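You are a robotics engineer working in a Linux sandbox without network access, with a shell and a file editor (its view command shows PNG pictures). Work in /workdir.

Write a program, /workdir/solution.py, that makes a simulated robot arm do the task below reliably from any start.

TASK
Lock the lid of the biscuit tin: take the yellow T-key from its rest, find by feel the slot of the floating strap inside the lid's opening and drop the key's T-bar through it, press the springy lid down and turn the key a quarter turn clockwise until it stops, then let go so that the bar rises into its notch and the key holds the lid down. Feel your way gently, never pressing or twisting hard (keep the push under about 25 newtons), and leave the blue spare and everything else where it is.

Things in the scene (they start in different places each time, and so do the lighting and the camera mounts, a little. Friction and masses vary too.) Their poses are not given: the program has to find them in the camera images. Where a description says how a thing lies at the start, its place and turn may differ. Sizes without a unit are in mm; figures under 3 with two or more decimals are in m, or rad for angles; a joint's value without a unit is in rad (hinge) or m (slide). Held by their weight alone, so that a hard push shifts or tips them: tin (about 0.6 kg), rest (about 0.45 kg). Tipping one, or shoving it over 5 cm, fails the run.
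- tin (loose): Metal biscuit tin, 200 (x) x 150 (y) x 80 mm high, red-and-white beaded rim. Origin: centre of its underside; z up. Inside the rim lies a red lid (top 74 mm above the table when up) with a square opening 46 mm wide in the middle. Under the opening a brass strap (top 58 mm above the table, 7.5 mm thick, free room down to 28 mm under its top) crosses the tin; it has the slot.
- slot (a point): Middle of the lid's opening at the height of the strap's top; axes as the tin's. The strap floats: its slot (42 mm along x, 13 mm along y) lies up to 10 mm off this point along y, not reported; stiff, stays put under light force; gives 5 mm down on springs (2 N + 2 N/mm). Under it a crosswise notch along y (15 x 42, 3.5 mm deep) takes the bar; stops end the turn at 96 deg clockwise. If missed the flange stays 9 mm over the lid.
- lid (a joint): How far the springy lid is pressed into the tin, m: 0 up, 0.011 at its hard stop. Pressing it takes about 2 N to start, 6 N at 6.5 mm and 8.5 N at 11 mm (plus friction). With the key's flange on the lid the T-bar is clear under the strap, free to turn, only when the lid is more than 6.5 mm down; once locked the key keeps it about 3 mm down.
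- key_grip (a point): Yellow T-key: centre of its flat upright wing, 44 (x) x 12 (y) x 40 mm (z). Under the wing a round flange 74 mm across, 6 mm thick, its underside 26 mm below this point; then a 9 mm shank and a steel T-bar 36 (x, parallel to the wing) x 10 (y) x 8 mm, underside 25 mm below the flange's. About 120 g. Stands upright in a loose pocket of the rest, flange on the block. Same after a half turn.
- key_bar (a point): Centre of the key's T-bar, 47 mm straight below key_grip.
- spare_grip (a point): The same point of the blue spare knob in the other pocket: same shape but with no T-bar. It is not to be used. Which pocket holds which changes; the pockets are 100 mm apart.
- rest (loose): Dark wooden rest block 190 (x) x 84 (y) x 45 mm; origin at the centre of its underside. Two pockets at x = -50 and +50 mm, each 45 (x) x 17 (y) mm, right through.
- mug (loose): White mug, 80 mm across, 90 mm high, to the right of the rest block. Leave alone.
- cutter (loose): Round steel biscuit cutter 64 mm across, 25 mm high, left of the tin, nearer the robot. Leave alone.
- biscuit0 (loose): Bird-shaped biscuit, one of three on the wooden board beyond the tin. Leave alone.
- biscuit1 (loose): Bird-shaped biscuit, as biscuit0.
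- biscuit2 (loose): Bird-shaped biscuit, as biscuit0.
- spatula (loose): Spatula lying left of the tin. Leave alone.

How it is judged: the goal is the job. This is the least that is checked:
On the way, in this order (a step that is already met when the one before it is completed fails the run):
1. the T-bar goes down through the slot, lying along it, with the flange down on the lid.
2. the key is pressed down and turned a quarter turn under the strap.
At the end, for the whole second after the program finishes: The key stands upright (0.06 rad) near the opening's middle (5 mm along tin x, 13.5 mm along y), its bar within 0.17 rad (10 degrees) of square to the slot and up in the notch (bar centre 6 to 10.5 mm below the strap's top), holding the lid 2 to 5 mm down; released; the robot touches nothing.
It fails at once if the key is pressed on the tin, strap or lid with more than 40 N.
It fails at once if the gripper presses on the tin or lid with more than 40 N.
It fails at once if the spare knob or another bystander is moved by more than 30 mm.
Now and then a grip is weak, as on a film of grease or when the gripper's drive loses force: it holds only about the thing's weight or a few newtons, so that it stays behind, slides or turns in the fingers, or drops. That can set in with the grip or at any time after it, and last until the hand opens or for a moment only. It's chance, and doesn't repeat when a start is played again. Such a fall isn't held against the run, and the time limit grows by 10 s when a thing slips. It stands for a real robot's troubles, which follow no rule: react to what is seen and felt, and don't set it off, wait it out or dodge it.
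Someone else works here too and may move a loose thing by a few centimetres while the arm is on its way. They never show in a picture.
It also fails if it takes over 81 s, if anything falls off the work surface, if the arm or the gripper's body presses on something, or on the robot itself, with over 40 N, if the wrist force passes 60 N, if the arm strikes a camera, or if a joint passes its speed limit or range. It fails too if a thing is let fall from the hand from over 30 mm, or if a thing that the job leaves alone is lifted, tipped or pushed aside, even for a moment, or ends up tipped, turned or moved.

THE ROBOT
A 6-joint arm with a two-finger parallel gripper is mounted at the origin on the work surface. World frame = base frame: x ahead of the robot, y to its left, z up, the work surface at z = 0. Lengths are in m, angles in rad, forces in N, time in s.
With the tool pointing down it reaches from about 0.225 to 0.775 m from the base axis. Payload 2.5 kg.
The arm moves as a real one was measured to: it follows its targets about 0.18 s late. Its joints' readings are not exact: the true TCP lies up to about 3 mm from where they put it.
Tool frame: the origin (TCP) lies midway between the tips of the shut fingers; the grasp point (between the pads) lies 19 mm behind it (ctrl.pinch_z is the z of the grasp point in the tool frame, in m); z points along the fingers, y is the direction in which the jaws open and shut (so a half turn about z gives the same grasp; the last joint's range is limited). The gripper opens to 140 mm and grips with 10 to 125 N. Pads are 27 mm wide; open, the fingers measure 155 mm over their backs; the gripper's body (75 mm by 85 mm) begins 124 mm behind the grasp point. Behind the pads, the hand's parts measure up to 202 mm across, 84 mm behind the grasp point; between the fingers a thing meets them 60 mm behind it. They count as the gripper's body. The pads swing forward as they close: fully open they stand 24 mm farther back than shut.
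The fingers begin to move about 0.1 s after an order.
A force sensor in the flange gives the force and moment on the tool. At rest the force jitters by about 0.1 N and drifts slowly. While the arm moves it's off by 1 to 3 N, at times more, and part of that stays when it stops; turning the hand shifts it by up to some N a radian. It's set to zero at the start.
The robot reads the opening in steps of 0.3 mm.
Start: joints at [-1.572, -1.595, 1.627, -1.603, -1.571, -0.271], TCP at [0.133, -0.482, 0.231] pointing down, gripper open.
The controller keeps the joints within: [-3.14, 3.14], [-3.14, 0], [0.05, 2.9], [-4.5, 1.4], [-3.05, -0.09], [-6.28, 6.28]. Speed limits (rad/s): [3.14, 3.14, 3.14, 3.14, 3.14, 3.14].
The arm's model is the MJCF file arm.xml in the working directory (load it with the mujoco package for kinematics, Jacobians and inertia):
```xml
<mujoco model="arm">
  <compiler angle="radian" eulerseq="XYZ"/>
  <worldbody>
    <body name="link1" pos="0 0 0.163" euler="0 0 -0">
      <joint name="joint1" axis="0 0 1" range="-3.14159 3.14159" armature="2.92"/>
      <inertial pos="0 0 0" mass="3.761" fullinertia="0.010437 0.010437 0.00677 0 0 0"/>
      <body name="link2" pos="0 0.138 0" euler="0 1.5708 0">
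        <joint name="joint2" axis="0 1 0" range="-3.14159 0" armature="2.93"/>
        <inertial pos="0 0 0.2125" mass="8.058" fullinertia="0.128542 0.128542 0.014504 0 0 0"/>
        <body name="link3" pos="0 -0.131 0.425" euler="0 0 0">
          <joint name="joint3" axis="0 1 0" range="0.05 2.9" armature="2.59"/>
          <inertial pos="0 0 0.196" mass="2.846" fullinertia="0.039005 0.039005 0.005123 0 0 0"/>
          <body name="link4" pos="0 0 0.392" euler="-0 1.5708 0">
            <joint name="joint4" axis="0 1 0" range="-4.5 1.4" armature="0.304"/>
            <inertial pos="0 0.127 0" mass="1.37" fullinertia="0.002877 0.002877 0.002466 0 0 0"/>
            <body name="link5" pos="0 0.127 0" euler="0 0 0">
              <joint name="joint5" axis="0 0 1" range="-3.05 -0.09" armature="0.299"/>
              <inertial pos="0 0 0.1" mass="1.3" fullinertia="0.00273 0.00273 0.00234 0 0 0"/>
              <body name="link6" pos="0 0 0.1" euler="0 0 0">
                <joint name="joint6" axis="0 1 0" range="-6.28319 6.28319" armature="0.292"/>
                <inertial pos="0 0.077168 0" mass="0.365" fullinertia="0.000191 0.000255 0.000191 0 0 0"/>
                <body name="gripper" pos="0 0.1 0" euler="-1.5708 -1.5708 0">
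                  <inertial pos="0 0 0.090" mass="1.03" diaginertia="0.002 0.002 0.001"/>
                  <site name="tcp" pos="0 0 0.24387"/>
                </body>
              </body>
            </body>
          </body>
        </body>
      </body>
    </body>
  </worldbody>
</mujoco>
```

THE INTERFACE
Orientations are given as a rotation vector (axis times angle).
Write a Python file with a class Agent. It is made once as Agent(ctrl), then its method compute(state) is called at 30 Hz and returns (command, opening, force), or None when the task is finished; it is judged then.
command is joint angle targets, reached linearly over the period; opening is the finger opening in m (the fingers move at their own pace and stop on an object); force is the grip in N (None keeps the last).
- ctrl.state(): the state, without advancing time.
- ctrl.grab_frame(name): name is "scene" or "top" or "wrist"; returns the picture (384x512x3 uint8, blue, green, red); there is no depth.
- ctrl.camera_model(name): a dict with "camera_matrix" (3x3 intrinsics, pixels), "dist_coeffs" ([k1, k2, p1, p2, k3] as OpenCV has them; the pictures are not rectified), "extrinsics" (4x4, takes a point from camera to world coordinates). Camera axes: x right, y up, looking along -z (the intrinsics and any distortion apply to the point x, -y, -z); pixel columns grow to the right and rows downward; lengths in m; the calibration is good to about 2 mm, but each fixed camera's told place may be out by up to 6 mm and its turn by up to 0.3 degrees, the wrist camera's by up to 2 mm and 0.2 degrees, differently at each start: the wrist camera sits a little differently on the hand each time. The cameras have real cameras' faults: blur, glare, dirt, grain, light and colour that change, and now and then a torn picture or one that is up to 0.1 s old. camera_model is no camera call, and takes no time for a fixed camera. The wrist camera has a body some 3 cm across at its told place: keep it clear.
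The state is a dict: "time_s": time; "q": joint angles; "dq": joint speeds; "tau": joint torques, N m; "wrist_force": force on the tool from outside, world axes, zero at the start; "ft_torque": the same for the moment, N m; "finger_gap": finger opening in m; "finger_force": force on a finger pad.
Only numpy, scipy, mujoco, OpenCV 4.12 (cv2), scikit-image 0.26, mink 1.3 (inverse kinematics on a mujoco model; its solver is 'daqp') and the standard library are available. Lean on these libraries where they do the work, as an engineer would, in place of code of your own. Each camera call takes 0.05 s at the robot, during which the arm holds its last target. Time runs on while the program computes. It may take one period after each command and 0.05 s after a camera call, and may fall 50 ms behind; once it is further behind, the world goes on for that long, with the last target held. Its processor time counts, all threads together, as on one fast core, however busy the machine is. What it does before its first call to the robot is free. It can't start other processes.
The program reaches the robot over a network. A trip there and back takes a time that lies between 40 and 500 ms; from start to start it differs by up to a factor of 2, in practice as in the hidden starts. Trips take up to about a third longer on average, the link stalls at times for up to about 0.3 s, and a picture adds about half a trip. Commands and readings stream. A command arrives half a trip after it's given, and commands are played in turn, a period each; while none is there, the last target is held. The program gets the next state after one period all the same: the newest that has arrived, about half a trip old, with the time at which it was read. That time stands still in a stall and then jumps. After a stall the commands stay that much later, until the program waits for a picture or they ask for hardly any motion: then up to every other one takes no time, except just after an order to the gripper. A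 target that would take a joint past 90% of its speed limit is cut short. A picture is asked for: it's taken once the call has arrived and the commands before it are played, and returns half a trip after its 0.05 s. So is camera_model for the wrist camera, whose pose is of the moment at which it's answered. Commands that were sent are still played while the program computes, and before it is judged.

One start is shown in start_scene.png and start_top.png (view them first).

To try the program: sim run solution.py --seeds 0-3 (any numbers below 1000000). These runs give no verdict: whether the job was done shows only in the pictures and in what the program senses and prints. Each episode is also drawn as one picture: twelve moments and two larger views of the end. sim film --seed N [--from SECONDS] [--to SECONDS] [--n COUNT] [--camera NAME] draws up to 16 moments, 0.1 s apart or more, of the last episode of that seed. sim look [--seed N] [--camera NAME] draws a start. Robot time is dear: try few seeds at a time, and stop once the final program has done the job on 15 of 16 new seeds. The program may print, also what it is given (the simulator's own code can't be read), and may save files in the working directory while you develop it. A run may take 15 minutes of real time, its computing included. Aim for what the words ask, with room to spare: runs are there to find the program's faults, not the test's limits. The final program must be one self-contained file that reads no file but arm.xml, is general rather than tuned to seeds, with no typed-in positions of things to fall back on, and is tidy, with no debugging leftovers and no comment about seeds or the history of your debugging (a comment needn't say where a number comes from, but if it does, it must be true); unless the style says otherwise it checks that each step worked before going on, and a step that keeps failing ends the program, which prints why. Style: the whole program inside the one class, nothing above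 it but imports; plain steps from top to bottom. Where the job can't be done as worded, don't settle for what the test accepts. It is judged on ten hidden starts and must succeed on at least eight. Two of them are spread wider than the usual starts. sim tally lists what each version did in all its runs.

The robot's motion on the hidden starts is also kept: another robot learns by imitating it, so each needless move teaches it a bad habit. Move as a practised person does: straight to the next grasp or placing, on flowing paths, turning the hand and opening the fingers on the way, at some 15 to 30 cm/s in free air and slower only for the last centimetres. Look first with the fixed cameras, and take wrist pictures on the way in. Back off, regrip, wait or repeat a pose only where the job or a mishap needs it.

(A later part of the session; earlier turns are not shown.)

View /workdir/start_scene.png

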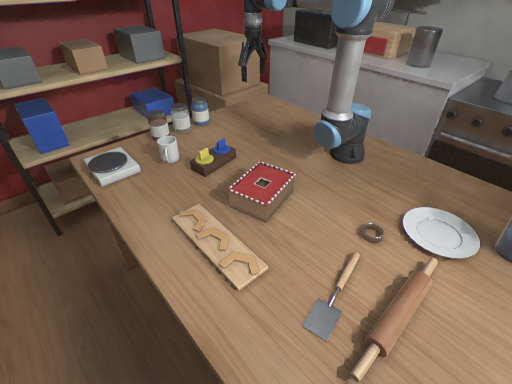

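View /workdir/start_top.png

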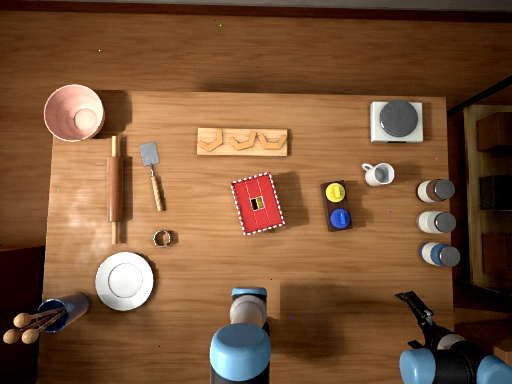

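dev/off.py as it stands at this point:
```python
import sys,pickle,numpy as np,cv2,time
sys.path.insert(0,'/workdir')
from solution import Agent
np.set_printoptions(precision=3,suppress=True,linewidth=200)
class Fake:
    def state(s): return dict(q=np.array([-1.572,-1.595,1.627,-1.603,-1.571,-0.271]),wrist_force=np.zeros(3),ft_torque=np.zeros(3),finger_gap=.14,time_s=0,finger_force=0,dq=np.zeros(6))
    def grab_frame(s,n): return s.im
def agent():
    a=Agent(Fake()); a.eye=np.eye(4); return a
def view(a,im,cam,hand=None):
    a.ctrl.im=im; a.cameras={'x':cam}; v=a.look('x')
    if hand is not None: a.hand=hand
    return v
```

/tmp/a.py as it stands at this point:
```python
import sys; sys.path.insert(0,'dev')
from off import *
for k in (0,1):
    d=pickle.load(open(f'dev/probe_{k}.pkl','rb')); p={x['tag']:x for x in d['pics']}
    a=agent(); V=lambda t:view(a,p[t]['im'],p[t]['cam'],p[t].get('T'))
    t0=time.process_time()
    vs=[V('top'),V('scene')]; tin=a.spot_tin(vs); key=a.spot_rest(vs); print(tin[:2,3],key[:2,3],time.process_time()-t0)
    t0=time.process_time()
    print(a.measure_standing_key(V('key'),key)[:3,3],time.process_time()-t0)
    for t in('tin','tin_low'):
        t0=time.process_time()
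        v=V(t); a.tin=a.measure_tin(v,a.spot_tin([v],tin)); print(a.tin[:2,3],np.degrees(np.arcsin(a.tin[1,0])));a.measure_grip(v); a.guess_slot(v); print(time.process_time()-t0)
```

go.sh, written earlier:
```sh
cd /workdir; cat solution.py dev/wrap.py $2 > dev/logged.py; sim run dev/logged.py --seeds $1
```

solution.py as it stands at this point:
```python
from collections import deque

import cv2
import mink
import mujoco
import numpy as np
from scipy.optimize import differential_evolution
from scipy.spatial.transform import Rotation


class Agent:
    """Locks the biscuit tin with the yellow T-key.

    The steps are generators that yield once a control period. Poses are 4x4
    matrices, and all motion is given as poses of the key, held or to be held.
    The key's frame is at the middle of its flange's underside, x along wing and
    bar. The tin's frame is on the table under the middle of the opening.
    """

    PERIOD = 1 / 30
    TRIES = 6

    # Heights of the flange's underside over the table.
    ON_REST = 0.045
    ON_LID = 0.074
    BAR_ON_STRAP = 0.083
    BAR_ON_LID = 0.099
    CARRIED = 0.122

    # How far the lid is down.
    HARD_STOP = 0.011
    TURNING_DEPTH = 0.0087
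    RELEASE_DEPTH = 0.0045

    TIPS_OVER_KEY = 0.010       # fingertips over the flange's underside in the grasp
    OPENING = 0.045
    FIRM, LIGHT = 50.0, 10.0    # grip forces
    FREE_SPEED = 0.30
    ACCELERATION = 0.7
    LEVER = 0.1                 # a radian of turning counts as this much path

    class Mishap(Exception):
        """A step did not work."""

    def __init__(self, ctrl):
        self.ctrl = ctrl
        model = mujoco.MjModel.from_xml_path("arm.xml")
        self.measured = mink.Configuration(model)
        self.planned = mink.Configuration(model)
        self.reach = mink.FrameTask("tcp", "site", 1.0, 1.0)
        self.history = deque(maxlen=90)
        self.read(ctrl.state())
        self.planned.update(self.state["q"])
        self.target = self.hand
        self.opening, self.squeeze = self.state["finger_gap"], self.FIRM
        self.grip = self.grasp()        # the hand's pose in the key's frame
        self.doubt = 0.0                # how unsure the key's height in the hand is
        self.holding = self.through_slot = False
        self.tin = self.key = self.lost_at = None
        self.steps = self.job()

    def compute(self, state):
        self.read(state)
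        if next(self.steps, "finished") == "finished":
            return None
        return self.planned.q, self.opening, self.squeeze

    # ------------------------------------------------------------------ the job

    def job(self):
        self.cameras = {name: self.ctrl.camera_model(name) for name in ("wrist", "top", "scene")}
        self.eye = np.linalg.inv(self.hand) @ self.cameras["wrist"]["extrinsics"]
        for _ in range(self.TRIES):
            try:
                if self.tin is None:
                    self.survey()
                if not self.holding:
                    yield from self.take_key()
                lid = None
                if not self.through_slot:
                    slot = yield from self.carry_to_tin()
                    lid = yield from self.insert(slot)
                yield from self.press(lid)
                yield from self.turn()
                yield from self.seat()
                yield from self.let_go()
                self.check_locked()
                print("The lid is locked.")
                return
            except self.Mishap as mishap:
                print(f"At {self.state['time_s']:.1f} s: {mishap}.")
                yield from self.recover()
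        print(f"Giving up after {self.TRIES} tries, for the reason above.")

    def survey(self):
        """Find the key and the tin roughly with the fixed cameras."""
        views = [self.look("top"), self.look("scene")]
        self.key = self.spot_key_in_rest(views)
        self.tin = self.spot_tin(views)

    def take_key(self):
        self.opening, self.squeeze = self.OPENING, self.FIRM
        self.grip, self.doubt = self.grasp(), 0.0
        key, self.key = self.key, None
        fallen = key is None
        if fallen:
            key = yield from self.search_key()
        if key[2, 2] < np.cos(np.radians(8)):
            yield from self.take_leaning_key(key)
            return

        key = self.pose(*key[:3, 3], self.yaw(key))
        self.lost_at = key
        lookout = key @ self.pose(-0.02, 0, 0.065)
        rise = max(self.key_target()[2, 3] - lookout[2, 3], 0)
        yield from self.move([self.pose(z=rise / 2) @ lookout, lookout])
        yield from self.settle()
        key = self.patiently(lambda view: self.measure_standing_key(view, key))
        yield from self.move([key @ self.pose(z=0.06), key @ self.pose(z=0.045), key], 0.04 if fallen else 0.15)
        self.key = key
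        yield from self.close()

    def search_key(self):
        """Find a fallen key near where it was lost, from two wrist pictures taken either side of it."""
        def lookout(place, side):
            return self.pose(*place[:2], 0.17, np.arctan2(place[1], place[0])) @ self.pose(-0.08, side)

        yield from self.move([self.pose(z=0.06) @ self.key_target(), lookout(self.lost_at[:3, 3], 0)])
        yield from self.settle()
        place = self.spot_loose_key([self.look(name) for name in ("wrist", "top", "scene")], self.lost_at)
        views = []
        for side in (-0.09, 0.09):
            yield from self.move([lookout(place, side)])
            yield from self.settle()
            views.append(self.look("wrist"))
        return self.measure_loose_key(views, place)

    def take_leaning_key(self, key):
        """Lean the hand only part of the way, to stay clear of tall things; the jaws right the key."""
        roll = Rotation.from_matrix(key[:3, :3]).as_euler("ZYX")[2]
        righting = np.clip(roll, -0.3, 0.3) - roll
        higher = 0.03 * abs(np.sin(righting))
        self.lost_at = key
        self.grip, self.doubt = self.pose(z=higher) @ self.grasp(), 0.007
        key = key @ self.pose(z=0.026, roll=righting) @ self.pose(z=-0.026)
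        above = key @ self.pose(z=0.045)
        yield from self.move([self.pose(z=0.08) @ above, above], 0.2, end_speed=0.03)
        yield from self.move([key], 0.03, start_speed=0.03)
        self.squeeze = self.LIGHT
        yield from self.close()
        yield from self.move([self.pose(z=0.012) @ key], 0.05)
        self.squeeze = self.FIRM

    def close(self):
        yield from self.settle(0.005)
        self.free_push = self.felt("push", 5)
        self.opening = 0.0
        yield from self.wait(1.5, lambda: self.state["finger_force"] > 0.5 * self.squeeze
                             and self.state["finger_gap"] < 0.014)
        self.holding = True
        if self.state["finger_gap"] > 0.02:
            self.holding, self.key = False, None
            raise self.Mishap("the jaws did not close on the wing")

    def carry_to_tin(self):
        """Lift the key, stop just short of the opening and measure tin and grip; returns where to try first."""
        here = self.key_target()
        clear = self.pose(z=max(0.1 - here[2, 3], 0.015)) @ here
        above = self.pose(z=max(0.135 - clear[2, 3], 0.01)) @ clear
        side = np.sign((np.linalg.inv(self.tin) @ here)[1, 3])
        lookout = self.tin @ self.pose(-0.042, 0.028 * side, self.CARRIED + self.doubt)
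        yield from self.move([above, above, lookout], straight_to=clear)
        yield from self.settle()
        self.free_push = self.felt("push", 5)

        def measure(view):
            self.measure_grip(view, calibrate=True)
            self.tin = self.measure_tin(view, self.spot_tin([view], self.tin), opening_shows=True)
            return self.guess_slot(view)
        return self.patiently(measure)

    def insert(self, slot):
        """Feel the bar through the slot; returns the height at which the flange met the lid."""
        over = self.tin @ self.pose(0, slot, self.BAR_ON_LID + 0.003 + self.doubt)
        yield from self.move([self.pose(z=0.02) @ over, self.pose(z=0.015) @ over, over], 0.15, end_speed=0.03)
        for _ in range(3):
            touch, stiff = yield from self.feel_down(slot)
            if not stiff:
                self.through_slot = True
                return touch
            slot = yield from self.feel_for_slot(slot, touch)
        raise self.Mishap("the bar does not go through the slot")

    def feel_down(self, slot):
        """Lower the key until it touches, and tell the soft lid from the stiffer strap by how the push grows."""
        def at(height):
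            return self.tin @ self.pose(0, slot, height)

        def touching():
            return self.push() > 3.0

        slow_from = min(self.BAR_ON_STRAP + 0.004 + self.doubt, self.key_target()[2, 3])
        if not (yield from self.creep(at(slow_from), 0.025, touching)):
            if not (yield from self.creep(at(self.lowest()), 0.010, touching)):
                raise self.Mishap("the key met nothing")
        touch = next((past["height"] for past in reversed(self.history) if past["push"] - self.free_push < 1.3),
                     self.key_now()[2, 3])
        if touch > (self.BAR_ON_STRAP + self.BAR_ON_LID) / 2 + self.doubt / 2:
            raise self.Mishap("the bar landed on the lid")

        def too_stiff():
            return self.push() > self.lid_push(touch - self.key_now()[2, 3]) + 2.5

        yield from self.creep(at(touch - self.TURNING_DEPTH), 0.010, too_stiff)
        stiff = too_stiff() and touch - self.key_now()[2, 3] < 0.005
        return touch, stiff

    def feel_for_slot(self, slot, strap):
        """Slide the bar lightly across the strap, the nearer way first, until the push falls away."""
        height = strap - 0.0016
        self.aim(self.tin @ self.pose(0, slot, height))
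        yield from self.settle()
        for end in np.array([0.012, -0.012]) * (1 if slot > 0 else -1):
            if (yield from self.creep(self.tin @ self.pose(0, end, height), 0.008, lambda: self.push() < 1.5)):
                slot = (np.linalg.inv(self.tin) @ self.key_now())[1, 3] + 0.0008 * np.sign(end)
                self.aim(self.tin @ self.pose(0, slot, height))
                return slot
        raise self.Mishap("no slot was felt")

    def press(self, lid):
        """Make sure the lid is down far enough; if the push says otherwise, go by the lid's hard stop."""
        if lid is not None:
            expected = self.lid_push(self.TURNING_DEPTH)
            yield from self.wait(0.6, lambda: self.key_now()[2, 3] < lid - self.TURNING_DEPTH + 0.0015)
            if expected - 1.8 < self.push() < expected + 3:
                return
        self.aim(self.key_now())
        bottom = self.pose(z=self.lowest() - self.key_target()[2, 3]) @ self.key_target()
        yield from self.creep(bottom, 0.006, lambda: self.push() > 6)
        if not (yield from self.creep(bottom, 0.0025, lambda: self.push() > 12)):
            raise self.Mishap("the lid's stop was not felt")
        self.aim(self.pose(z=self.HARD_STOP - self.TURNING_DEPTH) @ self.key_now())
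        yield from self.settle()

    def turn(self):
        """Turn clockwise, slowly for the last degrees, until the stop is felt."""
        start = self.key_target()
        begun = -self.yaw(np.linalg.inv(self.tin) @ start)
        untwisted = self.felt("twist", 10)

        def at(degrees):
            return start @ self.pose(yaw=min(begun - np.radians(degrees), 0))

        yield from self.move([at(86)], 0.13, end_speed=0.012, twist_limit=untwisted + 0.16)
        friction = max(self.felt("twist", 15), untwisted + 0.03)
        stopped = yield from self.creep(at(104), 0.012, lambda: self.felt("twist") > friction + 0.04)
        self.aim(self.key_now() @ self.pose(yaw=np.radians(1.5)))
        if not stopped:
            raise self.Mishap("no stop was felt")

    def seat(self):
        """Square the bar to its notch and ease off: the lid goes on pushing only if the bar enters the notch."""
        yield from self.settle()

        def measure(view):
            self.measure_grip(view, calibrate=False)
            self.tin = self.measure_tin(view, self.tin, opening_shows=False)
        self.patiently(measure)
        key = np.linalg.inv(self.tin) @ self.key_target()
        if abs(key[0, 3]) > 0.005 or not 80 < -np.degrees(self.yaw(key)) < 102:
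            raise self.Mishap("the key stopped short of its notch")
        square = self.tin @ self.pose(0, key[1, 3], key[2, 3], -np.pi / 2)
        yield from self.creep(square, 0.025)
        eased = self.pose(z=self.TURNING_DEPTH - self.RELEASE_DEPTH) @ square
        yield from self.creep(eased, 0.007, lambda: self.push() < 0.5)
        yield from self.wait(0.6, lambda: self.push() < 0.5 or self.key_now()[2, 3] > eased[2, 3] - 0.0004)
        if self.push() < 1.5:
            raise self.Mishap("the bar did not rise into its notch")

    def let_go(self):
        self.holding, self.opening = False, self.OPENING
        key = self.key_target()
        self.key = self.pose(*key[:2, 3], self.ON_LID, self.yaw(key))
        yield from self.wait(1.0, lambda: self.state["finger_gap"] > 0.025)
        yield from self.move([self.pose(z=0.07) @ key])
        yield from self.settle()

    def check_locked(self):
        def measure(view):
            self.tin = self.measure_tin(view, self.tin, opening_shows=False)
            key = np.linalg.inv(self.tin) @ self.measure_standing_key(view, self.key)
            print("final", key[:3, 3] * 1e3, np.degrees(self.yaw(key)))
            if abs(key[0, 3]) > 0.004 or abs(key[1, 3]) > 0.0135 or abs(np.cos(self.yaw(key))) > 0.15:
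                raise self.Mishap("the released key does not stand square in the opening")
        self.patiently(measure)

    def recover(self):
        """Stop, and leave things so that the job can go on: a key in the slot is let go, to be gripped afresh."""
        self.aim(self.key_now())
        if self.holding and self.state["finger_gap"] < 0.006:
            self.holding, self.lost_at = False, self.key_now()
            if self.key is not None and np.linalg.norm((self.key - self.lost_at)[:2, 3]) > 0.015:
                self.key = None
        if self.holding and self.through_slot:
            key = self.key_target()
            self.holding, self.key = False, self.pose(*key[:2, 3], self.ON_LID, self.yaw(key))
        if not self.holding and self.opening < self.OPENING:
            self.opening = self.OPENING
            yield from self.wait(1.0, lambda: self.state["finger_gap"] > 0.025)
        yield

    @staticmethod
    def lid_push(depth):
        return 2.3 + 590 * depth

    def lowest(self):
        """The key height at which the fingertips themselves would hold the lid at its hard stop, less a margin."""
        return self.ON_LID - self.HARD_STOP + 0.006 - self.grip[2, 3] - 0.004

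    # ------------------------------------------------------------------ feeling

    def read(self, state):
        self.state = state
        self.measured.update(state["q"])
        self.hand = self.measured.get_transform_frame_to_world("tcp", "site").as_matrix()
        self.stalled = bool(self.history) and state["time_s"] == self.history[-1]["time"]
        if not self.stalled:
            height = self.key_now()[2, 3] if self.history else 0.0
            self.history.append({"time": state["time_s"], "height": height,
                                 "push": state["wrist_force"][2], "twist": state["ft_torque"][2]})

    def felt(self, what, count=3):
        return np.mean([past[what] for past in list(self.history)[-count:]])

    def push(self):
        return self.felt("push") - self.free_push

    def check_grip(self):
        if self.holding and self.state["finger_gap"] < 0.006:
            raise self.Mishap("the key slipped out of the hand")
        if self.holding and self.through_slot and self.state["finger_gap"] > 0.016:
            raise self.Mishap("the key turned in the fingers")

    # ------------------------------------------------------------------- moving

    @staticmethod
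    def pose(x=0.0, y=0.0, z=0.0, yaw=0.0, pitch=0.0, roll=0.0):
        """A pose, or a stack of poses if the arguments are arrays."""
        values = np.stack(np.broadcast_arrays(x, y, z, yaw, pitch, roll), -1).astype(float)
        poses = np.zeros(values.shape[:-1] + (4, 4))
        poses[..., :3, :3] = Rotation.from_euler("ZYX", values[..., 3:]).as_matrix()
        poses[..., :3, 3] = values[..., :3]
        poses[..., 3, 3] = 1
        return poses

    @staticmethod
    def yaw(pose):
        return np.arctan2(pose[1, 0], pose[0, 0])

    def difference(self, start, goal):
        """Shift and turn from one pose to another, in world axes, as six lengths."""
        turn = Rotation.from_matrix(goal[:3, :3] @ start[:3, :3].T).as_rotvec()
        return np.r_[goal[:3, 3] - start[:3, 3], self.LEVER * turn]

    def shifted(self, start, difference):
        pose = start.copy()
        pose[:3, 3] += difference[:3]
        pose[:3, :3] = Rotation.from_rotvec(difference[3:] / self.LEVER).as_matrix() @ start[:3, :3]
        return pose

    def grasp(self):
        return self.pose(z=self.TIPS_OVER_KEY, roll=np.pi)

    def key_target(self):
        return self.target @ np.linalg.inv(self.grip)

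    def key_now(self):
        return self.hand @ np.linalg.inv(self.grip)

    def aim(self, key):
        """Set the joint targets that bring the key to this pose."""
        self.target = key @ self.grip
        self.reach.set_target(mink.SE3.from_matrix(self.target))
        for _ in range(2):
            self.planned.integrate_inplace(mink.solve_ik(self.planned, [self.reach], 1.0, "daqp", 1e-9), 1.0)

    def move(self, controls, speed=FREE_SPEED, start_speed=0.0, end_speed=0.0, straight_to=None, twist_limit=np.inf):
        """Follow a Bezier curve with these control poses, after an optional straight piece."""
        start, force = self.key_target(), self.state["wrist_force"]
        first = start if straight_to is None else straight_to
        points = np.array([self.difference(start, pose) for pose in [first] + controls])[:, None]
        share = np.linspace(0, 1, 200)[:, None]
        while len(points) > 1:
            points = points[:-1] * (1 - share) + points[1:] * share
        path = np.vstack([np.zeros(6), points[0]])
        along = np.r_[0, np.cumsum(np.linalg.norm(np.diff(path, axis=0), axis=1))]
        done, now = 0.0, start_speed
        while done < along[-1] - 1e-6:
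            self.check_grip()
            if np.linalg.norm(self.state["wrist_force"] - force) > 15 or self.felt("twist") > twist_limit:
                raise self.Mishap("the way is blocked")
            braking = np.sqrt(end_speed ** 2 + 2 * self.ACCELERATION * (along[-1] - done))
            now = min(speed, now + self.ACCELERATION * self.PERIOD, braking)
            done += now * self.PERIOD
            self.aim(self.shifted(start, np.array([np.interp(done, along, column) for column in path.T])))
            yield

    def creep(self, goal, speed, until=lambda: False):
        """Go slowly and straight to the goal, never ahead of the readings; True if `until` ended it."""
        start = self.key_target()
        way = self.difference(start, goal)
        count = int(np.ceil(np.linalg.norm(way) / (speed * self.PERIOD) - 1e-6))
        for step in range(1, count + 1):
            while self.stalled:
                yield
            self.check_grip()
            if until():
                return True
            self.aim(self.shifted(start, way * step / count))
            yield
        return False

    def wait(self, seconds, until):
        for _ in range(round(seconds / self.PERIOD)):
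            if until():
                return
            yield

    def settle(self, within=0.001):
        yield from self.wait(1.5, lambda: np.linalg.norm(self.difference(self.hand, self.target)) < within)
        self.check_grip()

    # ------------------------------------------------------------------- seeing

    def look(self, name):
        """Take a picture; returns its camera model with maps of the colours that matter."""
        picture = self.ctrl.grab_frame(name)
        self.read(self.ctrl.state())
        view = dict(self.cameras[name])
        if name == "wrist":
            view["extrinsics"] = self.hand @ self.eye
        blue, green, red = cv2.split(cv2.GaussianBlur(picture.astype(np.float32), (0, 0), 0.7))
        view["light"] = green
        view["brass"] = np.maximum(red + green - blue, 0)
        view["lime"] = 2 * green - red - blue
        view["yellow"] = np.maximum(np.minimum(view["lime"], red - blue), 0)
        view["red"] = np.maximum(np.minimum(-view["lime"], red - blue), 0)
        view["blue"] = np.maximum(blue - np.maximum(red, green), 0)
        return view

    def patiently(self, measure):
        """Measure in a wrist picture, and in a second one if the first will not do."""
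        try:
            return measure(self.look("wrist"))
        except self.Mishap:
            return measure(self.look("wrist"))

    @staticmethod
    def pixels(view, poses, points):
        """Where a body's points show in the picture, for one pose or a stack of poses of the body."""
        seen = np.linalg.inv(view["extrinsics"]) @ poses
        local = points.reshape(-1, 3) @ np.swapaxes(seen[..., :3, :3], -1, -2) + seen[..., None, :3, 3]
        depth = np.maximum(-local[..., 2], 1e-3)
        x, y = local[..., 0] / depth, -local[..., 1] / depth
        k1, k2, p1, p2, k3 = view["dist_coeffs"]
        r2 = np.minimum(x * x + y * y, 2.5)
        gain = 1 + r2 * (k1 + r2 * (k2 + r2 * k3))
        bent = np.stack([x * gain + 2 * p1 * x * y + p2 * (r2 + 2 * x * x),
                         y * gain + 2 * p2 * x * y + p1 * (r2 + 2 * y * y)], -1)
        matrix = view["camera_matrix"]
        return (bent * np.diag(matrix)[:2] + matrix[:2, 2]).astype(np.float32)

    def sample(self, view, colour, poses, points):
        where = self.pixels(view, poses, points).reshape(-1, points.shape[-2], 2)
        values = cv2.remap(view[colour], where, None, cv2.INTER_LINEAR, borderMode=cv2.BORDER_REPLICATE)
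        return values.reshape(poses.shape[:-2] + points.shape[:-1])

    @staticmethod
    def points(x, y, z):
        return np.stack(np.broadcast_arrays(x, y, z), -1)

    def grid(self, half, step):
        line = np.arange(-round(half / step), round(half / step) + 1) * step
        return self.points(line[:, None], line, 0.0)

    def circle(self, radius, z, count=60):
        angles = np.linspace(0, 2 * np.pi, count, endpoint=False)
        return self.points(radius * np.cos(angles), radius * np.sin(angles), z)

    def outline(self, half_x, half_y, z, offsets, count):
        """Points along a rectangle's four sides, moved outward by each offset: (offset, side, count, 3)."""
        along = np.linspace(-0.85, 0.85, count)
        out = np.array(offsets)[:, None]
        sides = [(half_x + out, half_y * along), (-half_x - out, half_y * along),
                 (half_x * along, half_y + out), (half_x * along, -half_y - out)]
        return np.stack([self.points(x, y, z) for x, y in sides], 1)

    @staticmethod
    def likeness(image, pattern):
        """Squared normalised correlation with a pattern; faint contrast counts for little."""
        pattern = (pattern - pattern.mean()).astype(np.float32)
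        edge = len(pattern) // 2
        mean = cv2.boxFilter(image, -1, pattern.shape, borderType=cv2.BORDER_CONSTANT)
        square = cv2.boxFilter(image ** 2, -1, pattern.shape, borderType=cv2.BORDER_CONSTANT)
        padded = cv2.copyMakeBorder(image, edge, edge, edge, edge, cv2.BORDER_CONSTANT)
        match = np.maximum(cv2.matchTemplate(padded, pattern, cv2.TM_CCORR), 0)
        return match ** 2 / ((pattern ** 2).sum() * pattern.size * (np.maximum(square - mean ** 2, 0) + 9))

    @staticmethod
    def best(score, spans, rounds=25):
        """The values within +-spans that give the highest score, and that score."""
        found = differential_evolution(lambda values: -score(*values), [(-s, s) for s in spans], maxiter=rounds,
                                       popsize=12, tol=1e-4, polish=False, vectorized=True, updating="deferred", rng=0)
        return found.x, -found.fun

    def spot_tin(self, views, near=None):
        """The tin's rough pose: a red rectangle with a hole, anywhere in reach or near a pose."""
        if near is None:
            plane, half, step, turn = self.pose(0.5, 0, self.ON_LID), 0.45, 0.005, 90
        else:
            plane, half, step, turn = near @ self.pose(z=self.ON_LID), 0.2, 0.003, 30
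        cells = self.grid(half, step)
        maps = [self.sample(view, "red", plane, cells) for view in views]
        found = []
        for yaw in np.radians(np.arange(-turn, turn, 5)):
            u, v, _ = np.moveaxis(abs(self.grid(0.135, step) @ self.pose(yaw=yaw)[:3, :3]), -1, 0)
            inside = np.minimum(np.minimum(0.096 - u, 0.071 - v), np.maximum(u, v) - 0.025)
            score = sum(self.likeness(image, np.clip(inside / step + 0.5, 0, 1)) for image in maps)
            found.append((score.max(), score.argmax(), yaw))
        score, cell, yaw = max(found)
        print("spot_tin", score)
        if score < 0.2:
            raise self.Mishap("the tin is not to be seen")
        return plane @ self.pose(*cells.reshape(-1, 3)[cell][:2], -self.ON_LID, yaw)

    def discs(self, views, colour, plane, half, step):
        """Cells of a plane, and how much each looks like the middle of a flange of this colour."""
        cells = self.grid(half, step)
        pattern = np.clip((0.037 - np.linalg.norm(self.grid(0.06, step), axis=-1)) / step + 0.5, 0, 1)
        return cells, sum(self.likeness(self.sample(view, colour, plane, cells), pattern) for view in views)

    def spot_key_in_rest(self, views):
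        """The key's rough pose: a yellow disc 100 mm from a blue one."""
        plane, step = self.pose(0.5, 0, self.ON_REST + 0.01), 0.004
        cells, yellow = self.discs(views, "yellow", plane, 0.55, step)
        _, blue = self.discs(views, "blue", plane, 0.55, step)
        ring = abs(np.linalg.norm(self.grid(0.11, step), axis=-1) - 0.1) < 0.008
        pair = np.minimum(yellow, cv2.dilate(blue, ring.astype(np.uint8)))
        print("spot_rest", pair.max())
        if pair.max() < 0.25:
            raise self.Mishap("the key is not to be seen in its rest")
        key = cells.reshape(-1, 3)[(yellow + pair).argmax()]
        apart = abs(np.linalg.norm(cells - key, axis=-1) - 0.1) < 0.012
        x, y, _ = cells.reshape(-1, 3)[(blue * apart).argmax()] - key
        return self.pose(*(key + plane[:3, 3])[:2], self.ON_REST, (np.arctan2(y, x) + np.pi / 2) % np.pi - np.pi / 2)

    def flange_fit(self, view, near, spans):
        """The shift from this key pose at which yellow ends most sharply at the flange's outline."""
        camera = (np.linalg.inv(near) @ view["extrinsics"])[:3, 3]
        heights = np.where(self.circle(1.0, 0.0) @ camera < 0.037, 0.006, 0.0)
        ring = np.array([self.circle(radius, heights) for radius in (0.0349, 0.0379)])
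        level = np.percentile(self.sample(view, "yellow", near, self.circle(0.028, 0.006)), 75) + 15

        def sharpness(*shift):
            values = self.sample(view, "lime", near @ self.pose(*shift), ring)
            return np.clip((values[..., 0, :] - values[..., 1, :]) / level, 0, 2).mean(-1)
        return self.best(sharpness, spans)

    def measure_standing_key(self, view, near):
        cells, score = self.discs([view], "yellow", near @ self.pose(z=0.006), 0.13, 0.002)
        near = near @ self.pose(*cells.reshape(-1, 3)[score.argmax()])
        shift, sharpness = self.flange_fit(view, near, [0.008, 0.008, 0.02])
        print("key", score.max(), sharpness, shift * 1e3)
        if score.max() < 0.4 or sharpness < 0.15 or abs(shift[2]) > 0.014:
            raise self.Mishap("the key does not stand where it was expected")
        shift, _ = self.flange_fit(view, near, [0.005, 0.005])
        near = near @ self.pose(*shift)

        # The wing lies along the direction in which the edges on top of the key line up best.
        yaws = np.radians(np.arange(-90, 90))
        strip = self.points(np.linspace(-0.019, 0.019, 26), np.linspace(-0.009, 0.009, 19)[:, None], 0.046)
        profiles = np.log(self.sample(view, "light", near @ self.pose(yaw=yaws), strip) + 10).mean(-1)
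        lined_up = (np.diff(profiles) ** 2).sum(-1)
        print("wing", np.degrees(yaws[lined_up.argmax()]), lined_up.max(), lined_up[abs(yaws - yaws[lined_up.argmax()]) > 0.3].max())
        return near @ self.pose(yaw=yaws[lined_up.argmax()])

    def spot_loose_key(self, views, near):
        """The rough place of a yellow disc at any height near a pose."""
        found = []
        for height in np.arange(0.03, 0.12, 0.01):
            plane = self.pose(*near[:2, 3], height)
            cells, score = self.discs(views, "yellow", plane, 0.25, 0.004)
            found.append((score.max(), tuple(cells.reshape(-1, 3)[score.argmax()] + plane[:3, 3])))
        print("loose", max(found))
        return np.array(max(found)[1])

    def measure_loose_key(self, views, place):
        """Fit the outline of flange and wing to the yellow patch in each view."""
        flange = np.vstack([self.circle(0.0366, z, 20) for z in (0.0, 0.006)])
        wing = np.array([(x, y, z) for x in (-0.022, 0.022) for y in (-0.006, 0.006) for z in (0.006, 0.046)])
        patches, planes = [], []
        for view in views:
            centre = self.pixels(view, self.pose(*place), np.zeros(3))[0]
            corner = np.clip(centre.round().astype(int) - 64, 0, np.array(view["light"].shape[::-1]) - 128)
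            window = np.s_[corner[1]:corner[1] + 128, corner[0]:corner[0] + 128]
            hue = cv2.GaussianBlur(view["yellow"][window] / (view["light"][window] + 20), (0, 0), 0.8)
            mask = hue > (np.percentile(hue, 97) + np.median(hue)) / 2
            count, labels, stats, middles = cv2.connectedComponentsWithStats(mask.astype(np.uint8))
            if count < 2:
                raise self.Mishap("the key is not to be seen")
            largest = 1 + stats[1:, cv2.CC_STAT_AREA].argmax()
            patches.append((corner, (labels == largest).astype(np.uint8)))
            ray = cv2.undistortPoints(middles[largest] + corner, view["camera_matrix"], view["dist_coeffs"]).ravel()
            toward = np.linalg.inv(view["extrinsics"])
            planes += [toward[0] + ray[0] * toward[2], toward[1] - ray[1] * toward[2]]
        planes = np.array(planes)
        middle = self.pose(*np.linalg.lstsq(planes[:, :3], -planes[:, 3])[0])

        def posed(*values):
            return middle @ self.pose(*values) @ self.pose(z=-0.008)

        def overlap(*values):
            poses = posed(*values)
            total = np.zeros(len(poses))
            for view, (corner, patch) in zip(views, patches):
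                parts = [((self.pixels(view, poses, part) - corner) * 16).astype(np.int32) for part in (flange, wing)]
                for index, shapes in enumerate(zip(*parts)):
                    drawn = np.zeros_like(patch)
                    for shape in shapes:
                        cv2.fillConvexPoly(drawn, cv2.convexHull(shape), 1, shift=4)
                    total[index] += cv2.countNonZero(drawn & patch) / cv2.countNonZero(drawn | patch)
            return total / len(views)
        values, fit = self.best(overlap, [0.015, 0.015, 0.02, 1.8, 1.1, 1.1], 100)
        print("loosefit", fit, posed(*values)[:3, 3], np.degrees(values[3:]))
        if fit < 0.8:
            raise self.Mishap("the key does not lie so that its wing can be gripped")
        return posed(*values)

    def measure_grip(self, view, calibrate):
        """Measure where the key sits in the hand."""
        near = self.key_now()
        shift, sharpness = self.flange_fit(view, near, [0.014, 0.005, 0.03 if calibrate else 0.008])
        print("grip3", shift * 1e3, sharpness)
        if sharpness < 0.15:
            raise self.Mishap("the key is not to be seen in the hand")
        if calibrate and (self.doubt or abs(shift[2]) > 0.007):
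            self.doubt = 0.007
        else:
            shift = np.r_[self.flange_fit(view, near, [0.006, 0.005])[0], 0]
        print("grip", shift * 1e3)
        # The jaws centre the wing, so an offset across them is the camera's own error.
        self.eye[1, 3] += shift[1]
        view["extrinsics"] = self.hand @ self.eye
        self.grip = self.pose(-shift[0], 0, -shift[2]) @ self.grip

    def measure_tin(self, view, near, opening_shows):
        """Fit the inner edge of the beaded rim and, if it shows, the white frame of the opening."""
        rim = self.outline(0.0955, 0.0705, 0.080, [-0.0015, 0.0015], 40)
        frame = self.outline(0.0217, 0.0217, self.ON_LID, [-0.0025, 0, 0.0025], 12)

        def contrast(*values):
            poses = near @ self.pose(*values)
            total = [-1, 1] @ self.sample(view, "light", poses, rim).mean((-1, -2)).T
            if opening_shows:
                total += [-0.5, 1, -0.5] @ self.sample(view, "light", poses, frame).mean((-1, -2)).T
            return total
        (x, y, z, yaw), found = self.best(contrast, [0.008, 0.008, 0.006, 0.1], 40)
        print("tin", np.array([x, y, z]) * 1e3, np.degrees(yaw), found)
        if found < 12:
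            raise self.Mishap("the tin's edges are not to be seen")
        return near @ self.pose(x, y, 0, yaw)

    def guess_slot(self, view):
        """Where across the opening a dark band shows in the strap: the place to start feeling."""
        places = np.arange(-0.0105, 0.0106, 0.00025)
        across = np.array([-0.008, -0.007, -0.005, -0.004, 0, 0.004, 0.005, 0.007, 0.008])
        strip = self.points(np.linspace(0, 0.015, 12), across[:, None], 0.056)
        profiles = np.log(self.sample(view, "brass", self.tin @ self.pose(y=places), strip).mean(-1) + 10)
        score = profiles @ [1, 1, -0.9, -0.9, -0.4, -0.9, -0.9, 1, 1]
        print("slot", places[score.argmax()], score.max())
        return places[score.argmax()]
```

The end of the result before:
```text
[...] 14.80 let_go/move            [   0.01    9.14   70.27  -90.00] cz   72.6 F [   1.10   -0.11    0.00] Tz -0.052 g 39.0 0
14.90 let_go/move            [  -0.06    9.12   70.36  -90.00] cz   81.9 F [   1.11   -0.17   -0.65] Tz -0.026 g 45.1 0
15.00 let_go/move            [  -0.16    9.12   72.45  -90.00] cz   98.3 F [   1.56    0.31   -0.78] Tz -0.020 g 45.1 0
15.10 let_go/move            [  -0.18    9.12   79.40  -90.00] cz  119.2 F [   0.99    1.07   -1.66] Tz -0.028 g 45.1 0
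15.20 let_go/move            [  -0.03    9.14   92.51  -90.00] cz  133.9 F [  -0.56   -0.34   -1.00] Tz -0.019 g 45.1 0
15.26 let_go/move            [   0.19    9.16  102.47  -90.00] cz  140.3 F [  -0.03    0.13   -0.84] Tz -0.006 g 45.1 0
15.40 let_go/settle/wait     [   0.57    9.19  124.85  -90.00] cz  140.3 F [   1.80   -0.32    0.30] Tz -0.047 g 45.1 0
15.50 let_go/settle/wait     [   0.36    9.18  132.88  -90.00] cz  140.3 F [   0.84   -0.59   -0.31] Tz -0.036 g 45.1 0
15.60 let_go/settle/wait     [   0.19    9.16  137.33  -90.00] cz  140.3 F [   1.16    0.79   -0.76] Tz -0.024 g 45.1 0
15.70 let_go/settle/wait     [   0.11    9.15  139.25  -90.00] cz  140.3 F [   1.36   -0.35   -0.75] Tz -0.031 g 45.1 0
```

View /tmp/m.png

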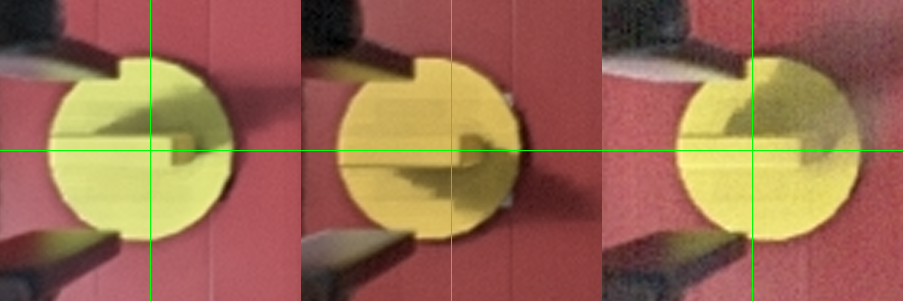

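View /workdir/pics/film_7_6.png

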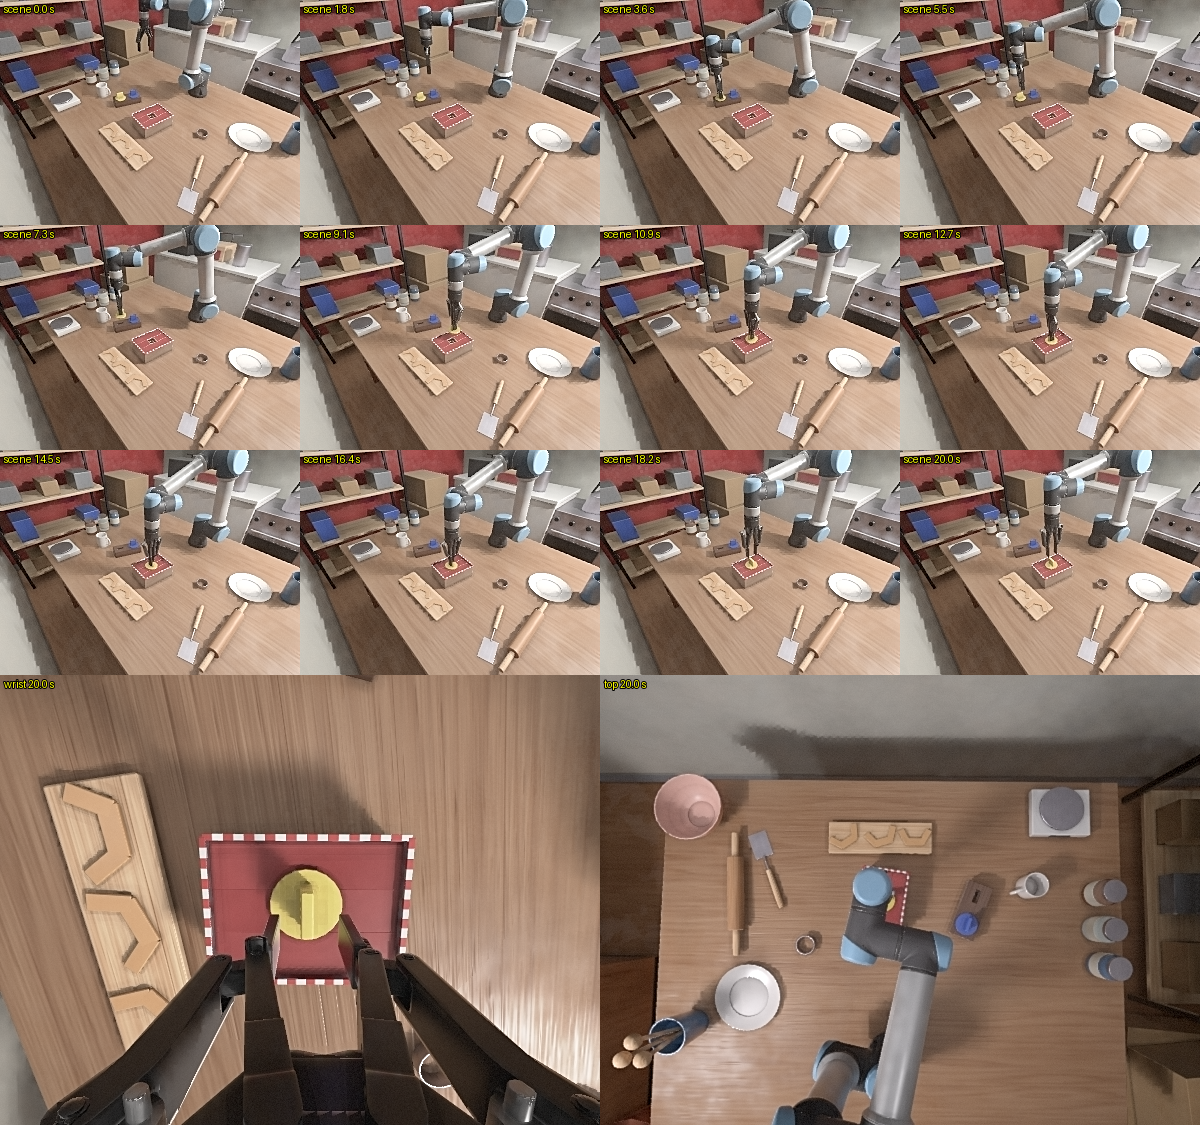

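```bash
cd /workdir; sim film --seed 6 --from 3.9 --to 4.6 --n 8 --camera wrist; cat > /tmp/a.py <<'E'
import sys,glob; sys.path.insert(0,'dev')
from off import *
a=agent()
for f in sorted(glob.glob('dev/runs/2196*')):
    d=pickle.load(open(f,'rb'))
    for p in d['pics']:
        if p['name']!='wrist' or not(p is d['pics'][-1] or p['t']<5.6): continue
        v=view(a,p['im'],p['cam'],p['hand']); near=p['key'].copy(); z=0.071 if p['t']>10 else 0.045; near[2,3]=z
        cells, score = a.discs([v], "yellow", near @ a.pose(z=0.006), 0.13, 0.002)
        near = near @ a.pose(*cells.reshape(-1, 3)[score.argmax()]); near=near@a.pose(*a.flange_fit(v,near,[.005,.005])[0])
        yaws = np.radians(np.arange(-90, 90,.5)); o=[]
        for L,W,n in((.019,.009,19),(.015,.009,19),(.019,.012,49),(.022,.009,37)):
          for pw in (2,):
            strip = a.points(np.linspace(-L,L, 40), np.linspace(-W,W, n)[:, None], 0.046)
            pr = np.log(a.sample(v, "light", near @ a.pose(yaw=yaws), strip) + 10).mean(-1)
            s=(abs(np.diff(pr))**pw).sum(-1); o.append(np.degrees(yaws[s.argmax()]))
            w=s-0.7*s.max(); w=np.maximum(w,0)*(abs(yaws-yaws[s.argmax()])<.4); o.append(np.degrees((w*yaws).sum()/w.sum()))
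        g=a.grid(0.022,0.0005); im=np.log(a.sample(v,'light',near@a.pose(z=.046),g)+10); gx,gy=np.gradient(im); z=(gx+1j*gy); m=np.linalg.norm(g,axis=-1)<0.016
        print(round(p['t'],1),np.array(o),np.degrees(np.angle(-(z*z*m).sum())/2))
E
python3 /tmp/a.py
```

```text
picture: /workdir/pics/part_0_6.png
2.5 [-3.5   -3.592 -3.5   -3.549 -3.5   -3.555 -3.5   -3.356] -4.7193
16.2 [3.    2.813 3.5   3.259 3.    3.316 3.    2.837] 6.096182
2.5 [-4.    -3.707 -3.5   -3.34  -3.5   -3.638 -3.5   -3.555] -2.5068269
15.8 [-4.    -4.13  -5.    -5.377 -4.    -4.698 -3.    -3.609] -6.275331
2.7 [ 0.5   -0.588  0.    -1.117  0.    -0.917  0.5   -0.443] -5.8418436
5.5 [-2.5   -2.872 -3.    -3.393 -2.5   -3.059 -2.    -2.516] -9.327205
18.6 [3.    2.679 1.    2.723 2.5   2.733 2.5   2.771] 7.246721
```

View /workdir/pics/part_0_6.png

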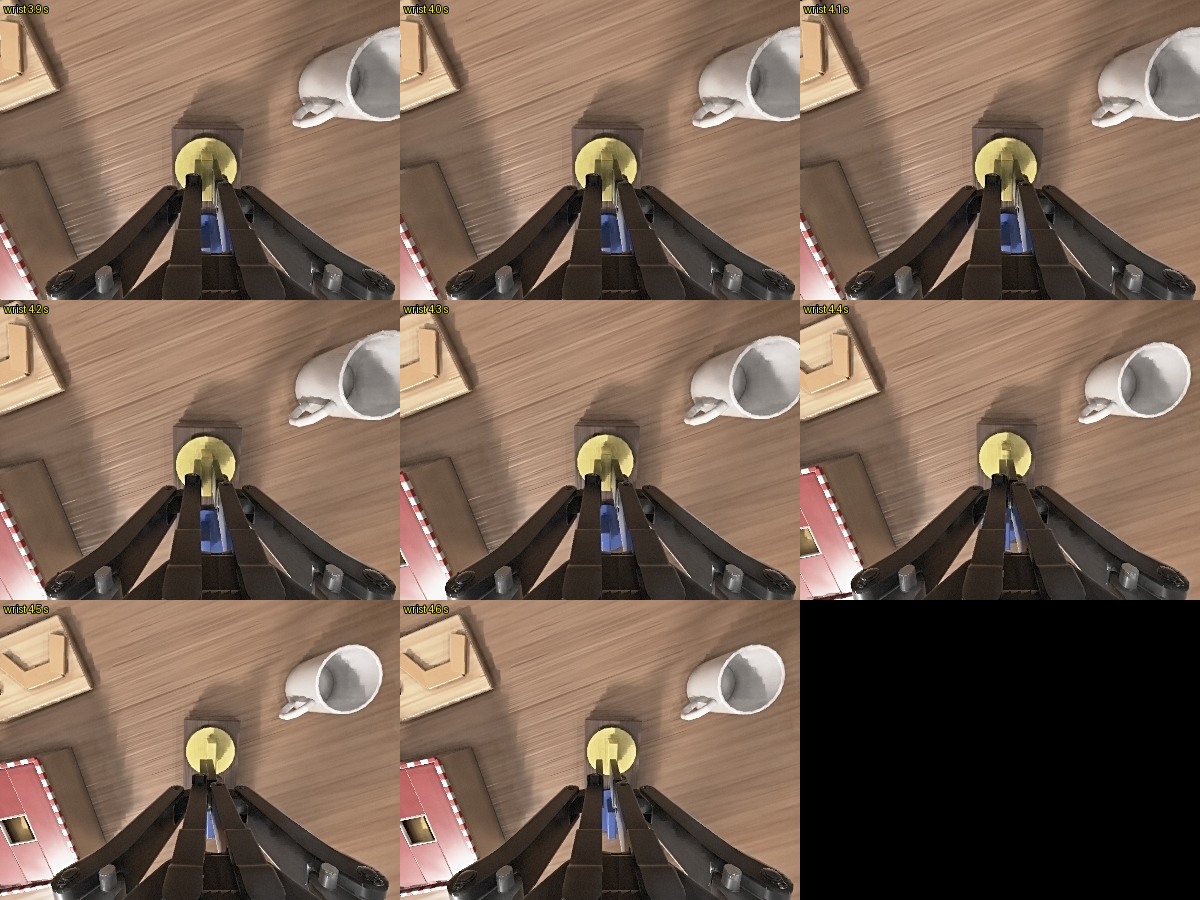

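```bash
cd /workdir; python3 - <<'E'
s=open('/tmp/a.py').read()
a=s.index('        for L,W,n'); 
s=s[:a]+'''        for L in (.019,.021):
            strip = a.points(np.linspace(-L,L, 30), np.linspace(-.009,.009, 37)[:, None], 0.046)
            im = np.log(a.sample(v, "light", near @ a.pose(yaw=yaws), strip) + 10)
            g=im[:,2:]-im[:,:-2]; c=im[:,:-4]+im[:,4:]-2*im[:,2:-2]
            for s in ((np.median(g,-1)**2).sum(-1),(c.mean(-1)**2).sum(-1),(np.median(c,-1)**2).sum(-1),(np.tanh(g/.03).mean(-1)**2).sum(-1),(np.tanh(c/.03).mean(-1)**2).sum(-1)):
                o.append(np.degrees(yaws[s.argmax()]))
        print(round(p['t'],1),np.array(o))
'''
open('/tmp/a.py','w').write(s)
E
python3 /tmp/a.py
```

```text
2.5 [-1.5 -3.  -1.  -2.  -2.5 -1.5 -3.  -1.5 -2.  -2.5]
16.2 [0.  2.5 0.  4.5 2.5 0.  2.5 0.  4.  2.5]
2.5 [-2.  -4.  -2.5 -2.5 -3.  -2.  -3.5 -3.  -2.5 -3. ]
15.8 [ 0.  -3.5 -1.5 -4.5 -3.  -2.  -3.  -1.5 -4.5 -2.5]
2.7 [ 4.   0.5 -1.5 -2.   0.5  3.5  0.5 -1.  -1.   0.5]
5.5 [ 1.5 -2.  -3.  -3.5 -1.5  1.5 -2.  -3.  -3.  -1.5]
18.6 [0.  1.5 0.  2.5 1.5 0.  1.5 0.  3.  1. ]
```

```bash
cd /workdir; python3 - <<'E'
s=open('solution.py').read()
def rep(a,b):
    global s
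    assert s.count(a)==1,(a,s.count(a)); s=s.replace(a,b)
rep('''np.linspace(-0.019, 0.019, 26), np.linspace(-0.009, 0.009, 19)[:, None], 0.046)
        profiles = np.log(self.sample(view, "light", near @ self.pose(yaw=yaws), strip) + 10).mean(-1)
        lined_up = (np.diff(profiles) ** 2).sum(-1)''','''np.linspace(-0.019, 0.019, 30), np.linspace(-0.009, 0.009, 37)[:, None], 0.046)
        light = np.log(self.sample(view, "light", near @ self.pose(yaw=yaws), strip) + 10)
        lined_up = (np.median(light[:, 2:] - light[:, :-2], -1) ** 2).sum(-1)''')
rep("CARRIED = 0.122","CARRIED = 0.130")
rep("max(0.135 - clear[2, 3], 0.01)","max(self.CARRIED + 0.01 - clear[2, 3], 0.01)")
rep("self.CARRIED + self.doubt)","self.CARRIED)")
rep('''        self.lost_at = key
        lookout = key @''','''        self.lost_at = key
        if fallen:
            self.grip, self.doubt = self.pose(z=0.005) @ self.grasp(), self.DOUBT
        lookout = key @''')
rep("@ self.grasp(), 0.007","@ self.grasp(), self.DOUBT")
rep("abs(shift[2]) > 0.007):\n            self.doubt = 0.007","abs(shift[2]) > self.DOUBT):\n            self.doubt = self.DOUBT")
rep("    OPENING = 0.045\n","    DOUBT = 0.007               # margin on the key's height in the hand after a slip or a fall\n    WEIGHT = 1.2\n    OPENING = 0.045\n")
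rep('''        self.free_push = self.felt("push", 5)
        self.opening = 0.0''','''        self.free_push = self.felt("push", 5) - self.WEIGHT
        self.opening = 0.0''')
rep('''            raise self.Mishap("the bar landed on the lid")''','''            self.halt()
            raise self.Mishap("the bar landed on the lid")''')
a=s.index("        yield from self.move([at(86)]"); b=s.index("    def seat")
s=s[:a]+'''        def jammed():
            # The sensor's zero wanders as the hand turns.
            turned = abs(self.yaw(np.linalg.inv(start) @ self.key_now()))
            return self.felt("twist") > untwisted + 0.13 + 0.08 * turned

        def stopped():
            return self.felt("twist") > self.felt("twist", 12, ago=6) + 0.037

        yield from self.move([at(86)], 0.13, end_speed=0.012, blocked=jammed)
        sweep_over = self.state["time_s"] + 0.2
        yield from self.creep(at(101), 0.012, lambda: stopped() and -self.yaw(np.linalg.inv(self.tin) @ self.key_now()) > np.radians(84))
        self.aim(self.key_now() @ self.pose(yaw=np.radians(1.5)))

'''.replace('        sweep_over = self.state["time_s"] + 0.2\n','')+s[b:]
rep('''        begun = -self.yaw(np.linalg.inv(self.tin) @ start)
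''','''        begun = self.turned()
''')
rep("start @ self.pose(yaw=min(begun - np.radians(degrees), 0))","start @ self.pose(yaw=np.radians(min(begun - degrees, 0)))")
rep('''            turned = abs(self.yaw(np.linalg.inv(start) @ self.key_now()))
            return self.felt("twist") > untwisted + 0.13 + 0.08 * turned''','''            return self.felt("twist") > untwisted + 0.13 + 0.0014 * (self.turned() - begun)''')
rep('''return self.felt("twist") > self.felt("twist", 12, ago=6) + 0.037''','''return self.turned() > 85 and self.felt("twist") > self.felt("twist", 12, ago=6) + 0.037''')
rep("lambda: stopped() and -self.yaw(np.linalg.inv(self.tin) @ self.key_now()) > np.radians(84))","stopped)")
rep("not 80 < -np.degrees(self.yaw(key)) < 102","not 80 < self.turned() < 102")
a=s.index("        yield from self.creep(eased"); b=s.index("    def let_go")
s=s[:a]+'''        pressed = self.felt("push", 6)

        def unloaded():
            return self.felt("push") < pressed - 5.3

        yield from self.creep(eased, 0.007, unloaded)
        yield from self.wait(0.6, lambda: unloaded() or self.key_now()[2, 3] > eased[2, 3] - 0.0004)
        print("seat", pressed - self.free_push, pressed - self.felt("push"))
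        if unloaded():
            self.halt()
            raise self.Mishap("the bar did not rise into its notch")

'''+s[b:]
rep('''        self.aim(self.key_now())
        if self.holding and self.state["finger_gap"] < 0.006:''','''        if self.holding and self.state["finger_gap"] < 0.006:''')
rep('''        self.aim(self.key_now())
        bottom =''','''        self.halt()
        bottom =''')
rep('''    def felt(self, what, count=3):
        return np.mean([past[what] for past in list(self.history)[-count:]])
''','''    def felt(self, what, count=3, ago=0):
        return np.mean([past[what] for past in list(self.history)[::-1][ago:ago + count]])
''')
rep('''    def check_grip(self):''','''    def turned(self):
        """Degrees clockwise from the slot's direction."""
        return -np.degrees(self.yaw(np.linalg.inv(self.tin) @ self.key_now()))

    def check_grip(self):''')
rep('''        if self.holding and self.through_slot and self.state["finger_gap"] > 0.016:
            raise self.Mishap("the key turned in the fingers")''','''        if self.holding and self.through_slot:
            if self.state["finger_gap"] > 0.016 or self.state["finger_force"] < 0.3 * self.squeeze:
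                self.halt()
                raise self.Mishap("the grip has become too weak to turn the key")''')
rep('''    def move(self, controls, speed=FREE_SPEED, start_speed=0.0, end_speed=0.0, straight_to=None, twist_limit=np.inf):''','''    def halt(self):
        """Take back the targets that the arm has not reached yet."""
        self.aim(self.key_now())

    def move(self, controls, speed=FREE_SPEED, start_speed=0.0, end_speed=0.0, straight_to=None,
             blocked=lambda: False):''')
rep('''> 15 or self.felt("twist") > twist_limit:
''','''> 15 or blocked():
                self.halt()
''')
rep("return self.best(sharpness, spans)","return self.best(sharpness, spans, 15 * len(spans))")
open('solution.py','w').write(s)
E
cat > dev/blind.py <<'E'
_B2=Agent
class Agent(_B2):
    def guess_slot(s,v):
        g=super().guess_slot(v); return -np.sign(g)*0.002
E
bash dev/go.sh 8-9 dev/blind.py
```

```text
seed 8: ran (21.92 s, 0.38 s of it while the program computed)
  peaks (forces smoothed over 0.04 s; joint_speed as a share of its limit): {'wrist_N': 7.18, 'joint_speed': 0.41}; upsets: ['tin was moved 16 mm at 6.5 s']
  printed:
    spot_rest 1.4084195
    spot_tin 1.8043071
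    key 0.9178307 0.481234073638916 [ 1.069 -0.237  1.336]
    wing -2.0 0.09229543 0.0036441342
    grip3 [ 0.219  1.166 -0.129] 0.6065893769264221
    grip [0.156 1.194 0.   ]
    spot_tin 0.5847105
    tin [ 0.136 -2.52   1.345] 1.9684108548179116 152.76350021362305
    slot 0.002750000000000011 3.048704290390014
    grip3 [ 0.434 -0.255  1.285] 0.7166110873222351
    grip [ 0.118 -0.308  0.   ]
    tin [1.013 0.115 1.151] 0.1067633072040023 70.54603576660156
    seat 6.487019226654115 2.355801403958021
    tin [ 0.104 -0.064  2.442] -0.22013383251509372 63.966880798339844
    key 0.87064093 0.7084516882896423 [ 0.148  0.536 -1.354]
    wing -2.0 0.010275737 0.00042853074
    final [ 0.449  1.189 74.   ] -91.7798661674849
    The lid is locked.
    LOG dev/runs/219804779771723_13539.pkl
seed 9: ran (20.77 s, 0.43 s of it while the program computed)
  peaks (forces smoothed over 0.04 s; joint_speed as a share of its limit): {'wrist_N': 6.84, 'joint_speed': 0.41}; upsets: ['tin was moved 22 mm at 5.6 s']
  printed:
    spot_rest 1.1809084
    spot_tin 1.6780874
    key 0.8723376 0.45819091796875 [ 0.97  -0.593  0.888]
    wing -1.0 0.16128896 0.0046623815
    grip3 [ 0.229 -0.358  0.756] 0.6836321949958801
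    grip [ 0.088 -0.377  0.   ]
    spot_tin 0.3996448
    tin [2.084 2.625 2.474] 1.4306292207331897 105.10385513305664
    slot 0.008500000000000016 0.863510751724244
    grip3 [-0.061 -0.247  0.827] 0.6718441843986511
    grip [-0.211 -0.249  0.   ]
    tin [ 0.292 -0.19   0.714] -0.06418798262985756 73.37886047363281
    seat 6.717942476059702 2.1013419073040587
    tin [-0.077 -0.168  2.286] -0.097787920536493 69.16866302490234
    key 0.7713116 0.7806588411331177 [-1.     0.75  -0.299]
    wing -1.0 0.18347122 0.016151307
    final [ 0.74  7.85 74.  ] -90.9022120794635
    The lid is locked.
    LOG dev/runs/219804101154928_13541.pkl
seed 8 drawn, picture: /workdir/pics/film_9_8.png
seed 9 drawn, picture: /workdir/pics/film_9_9.png
2 run
```

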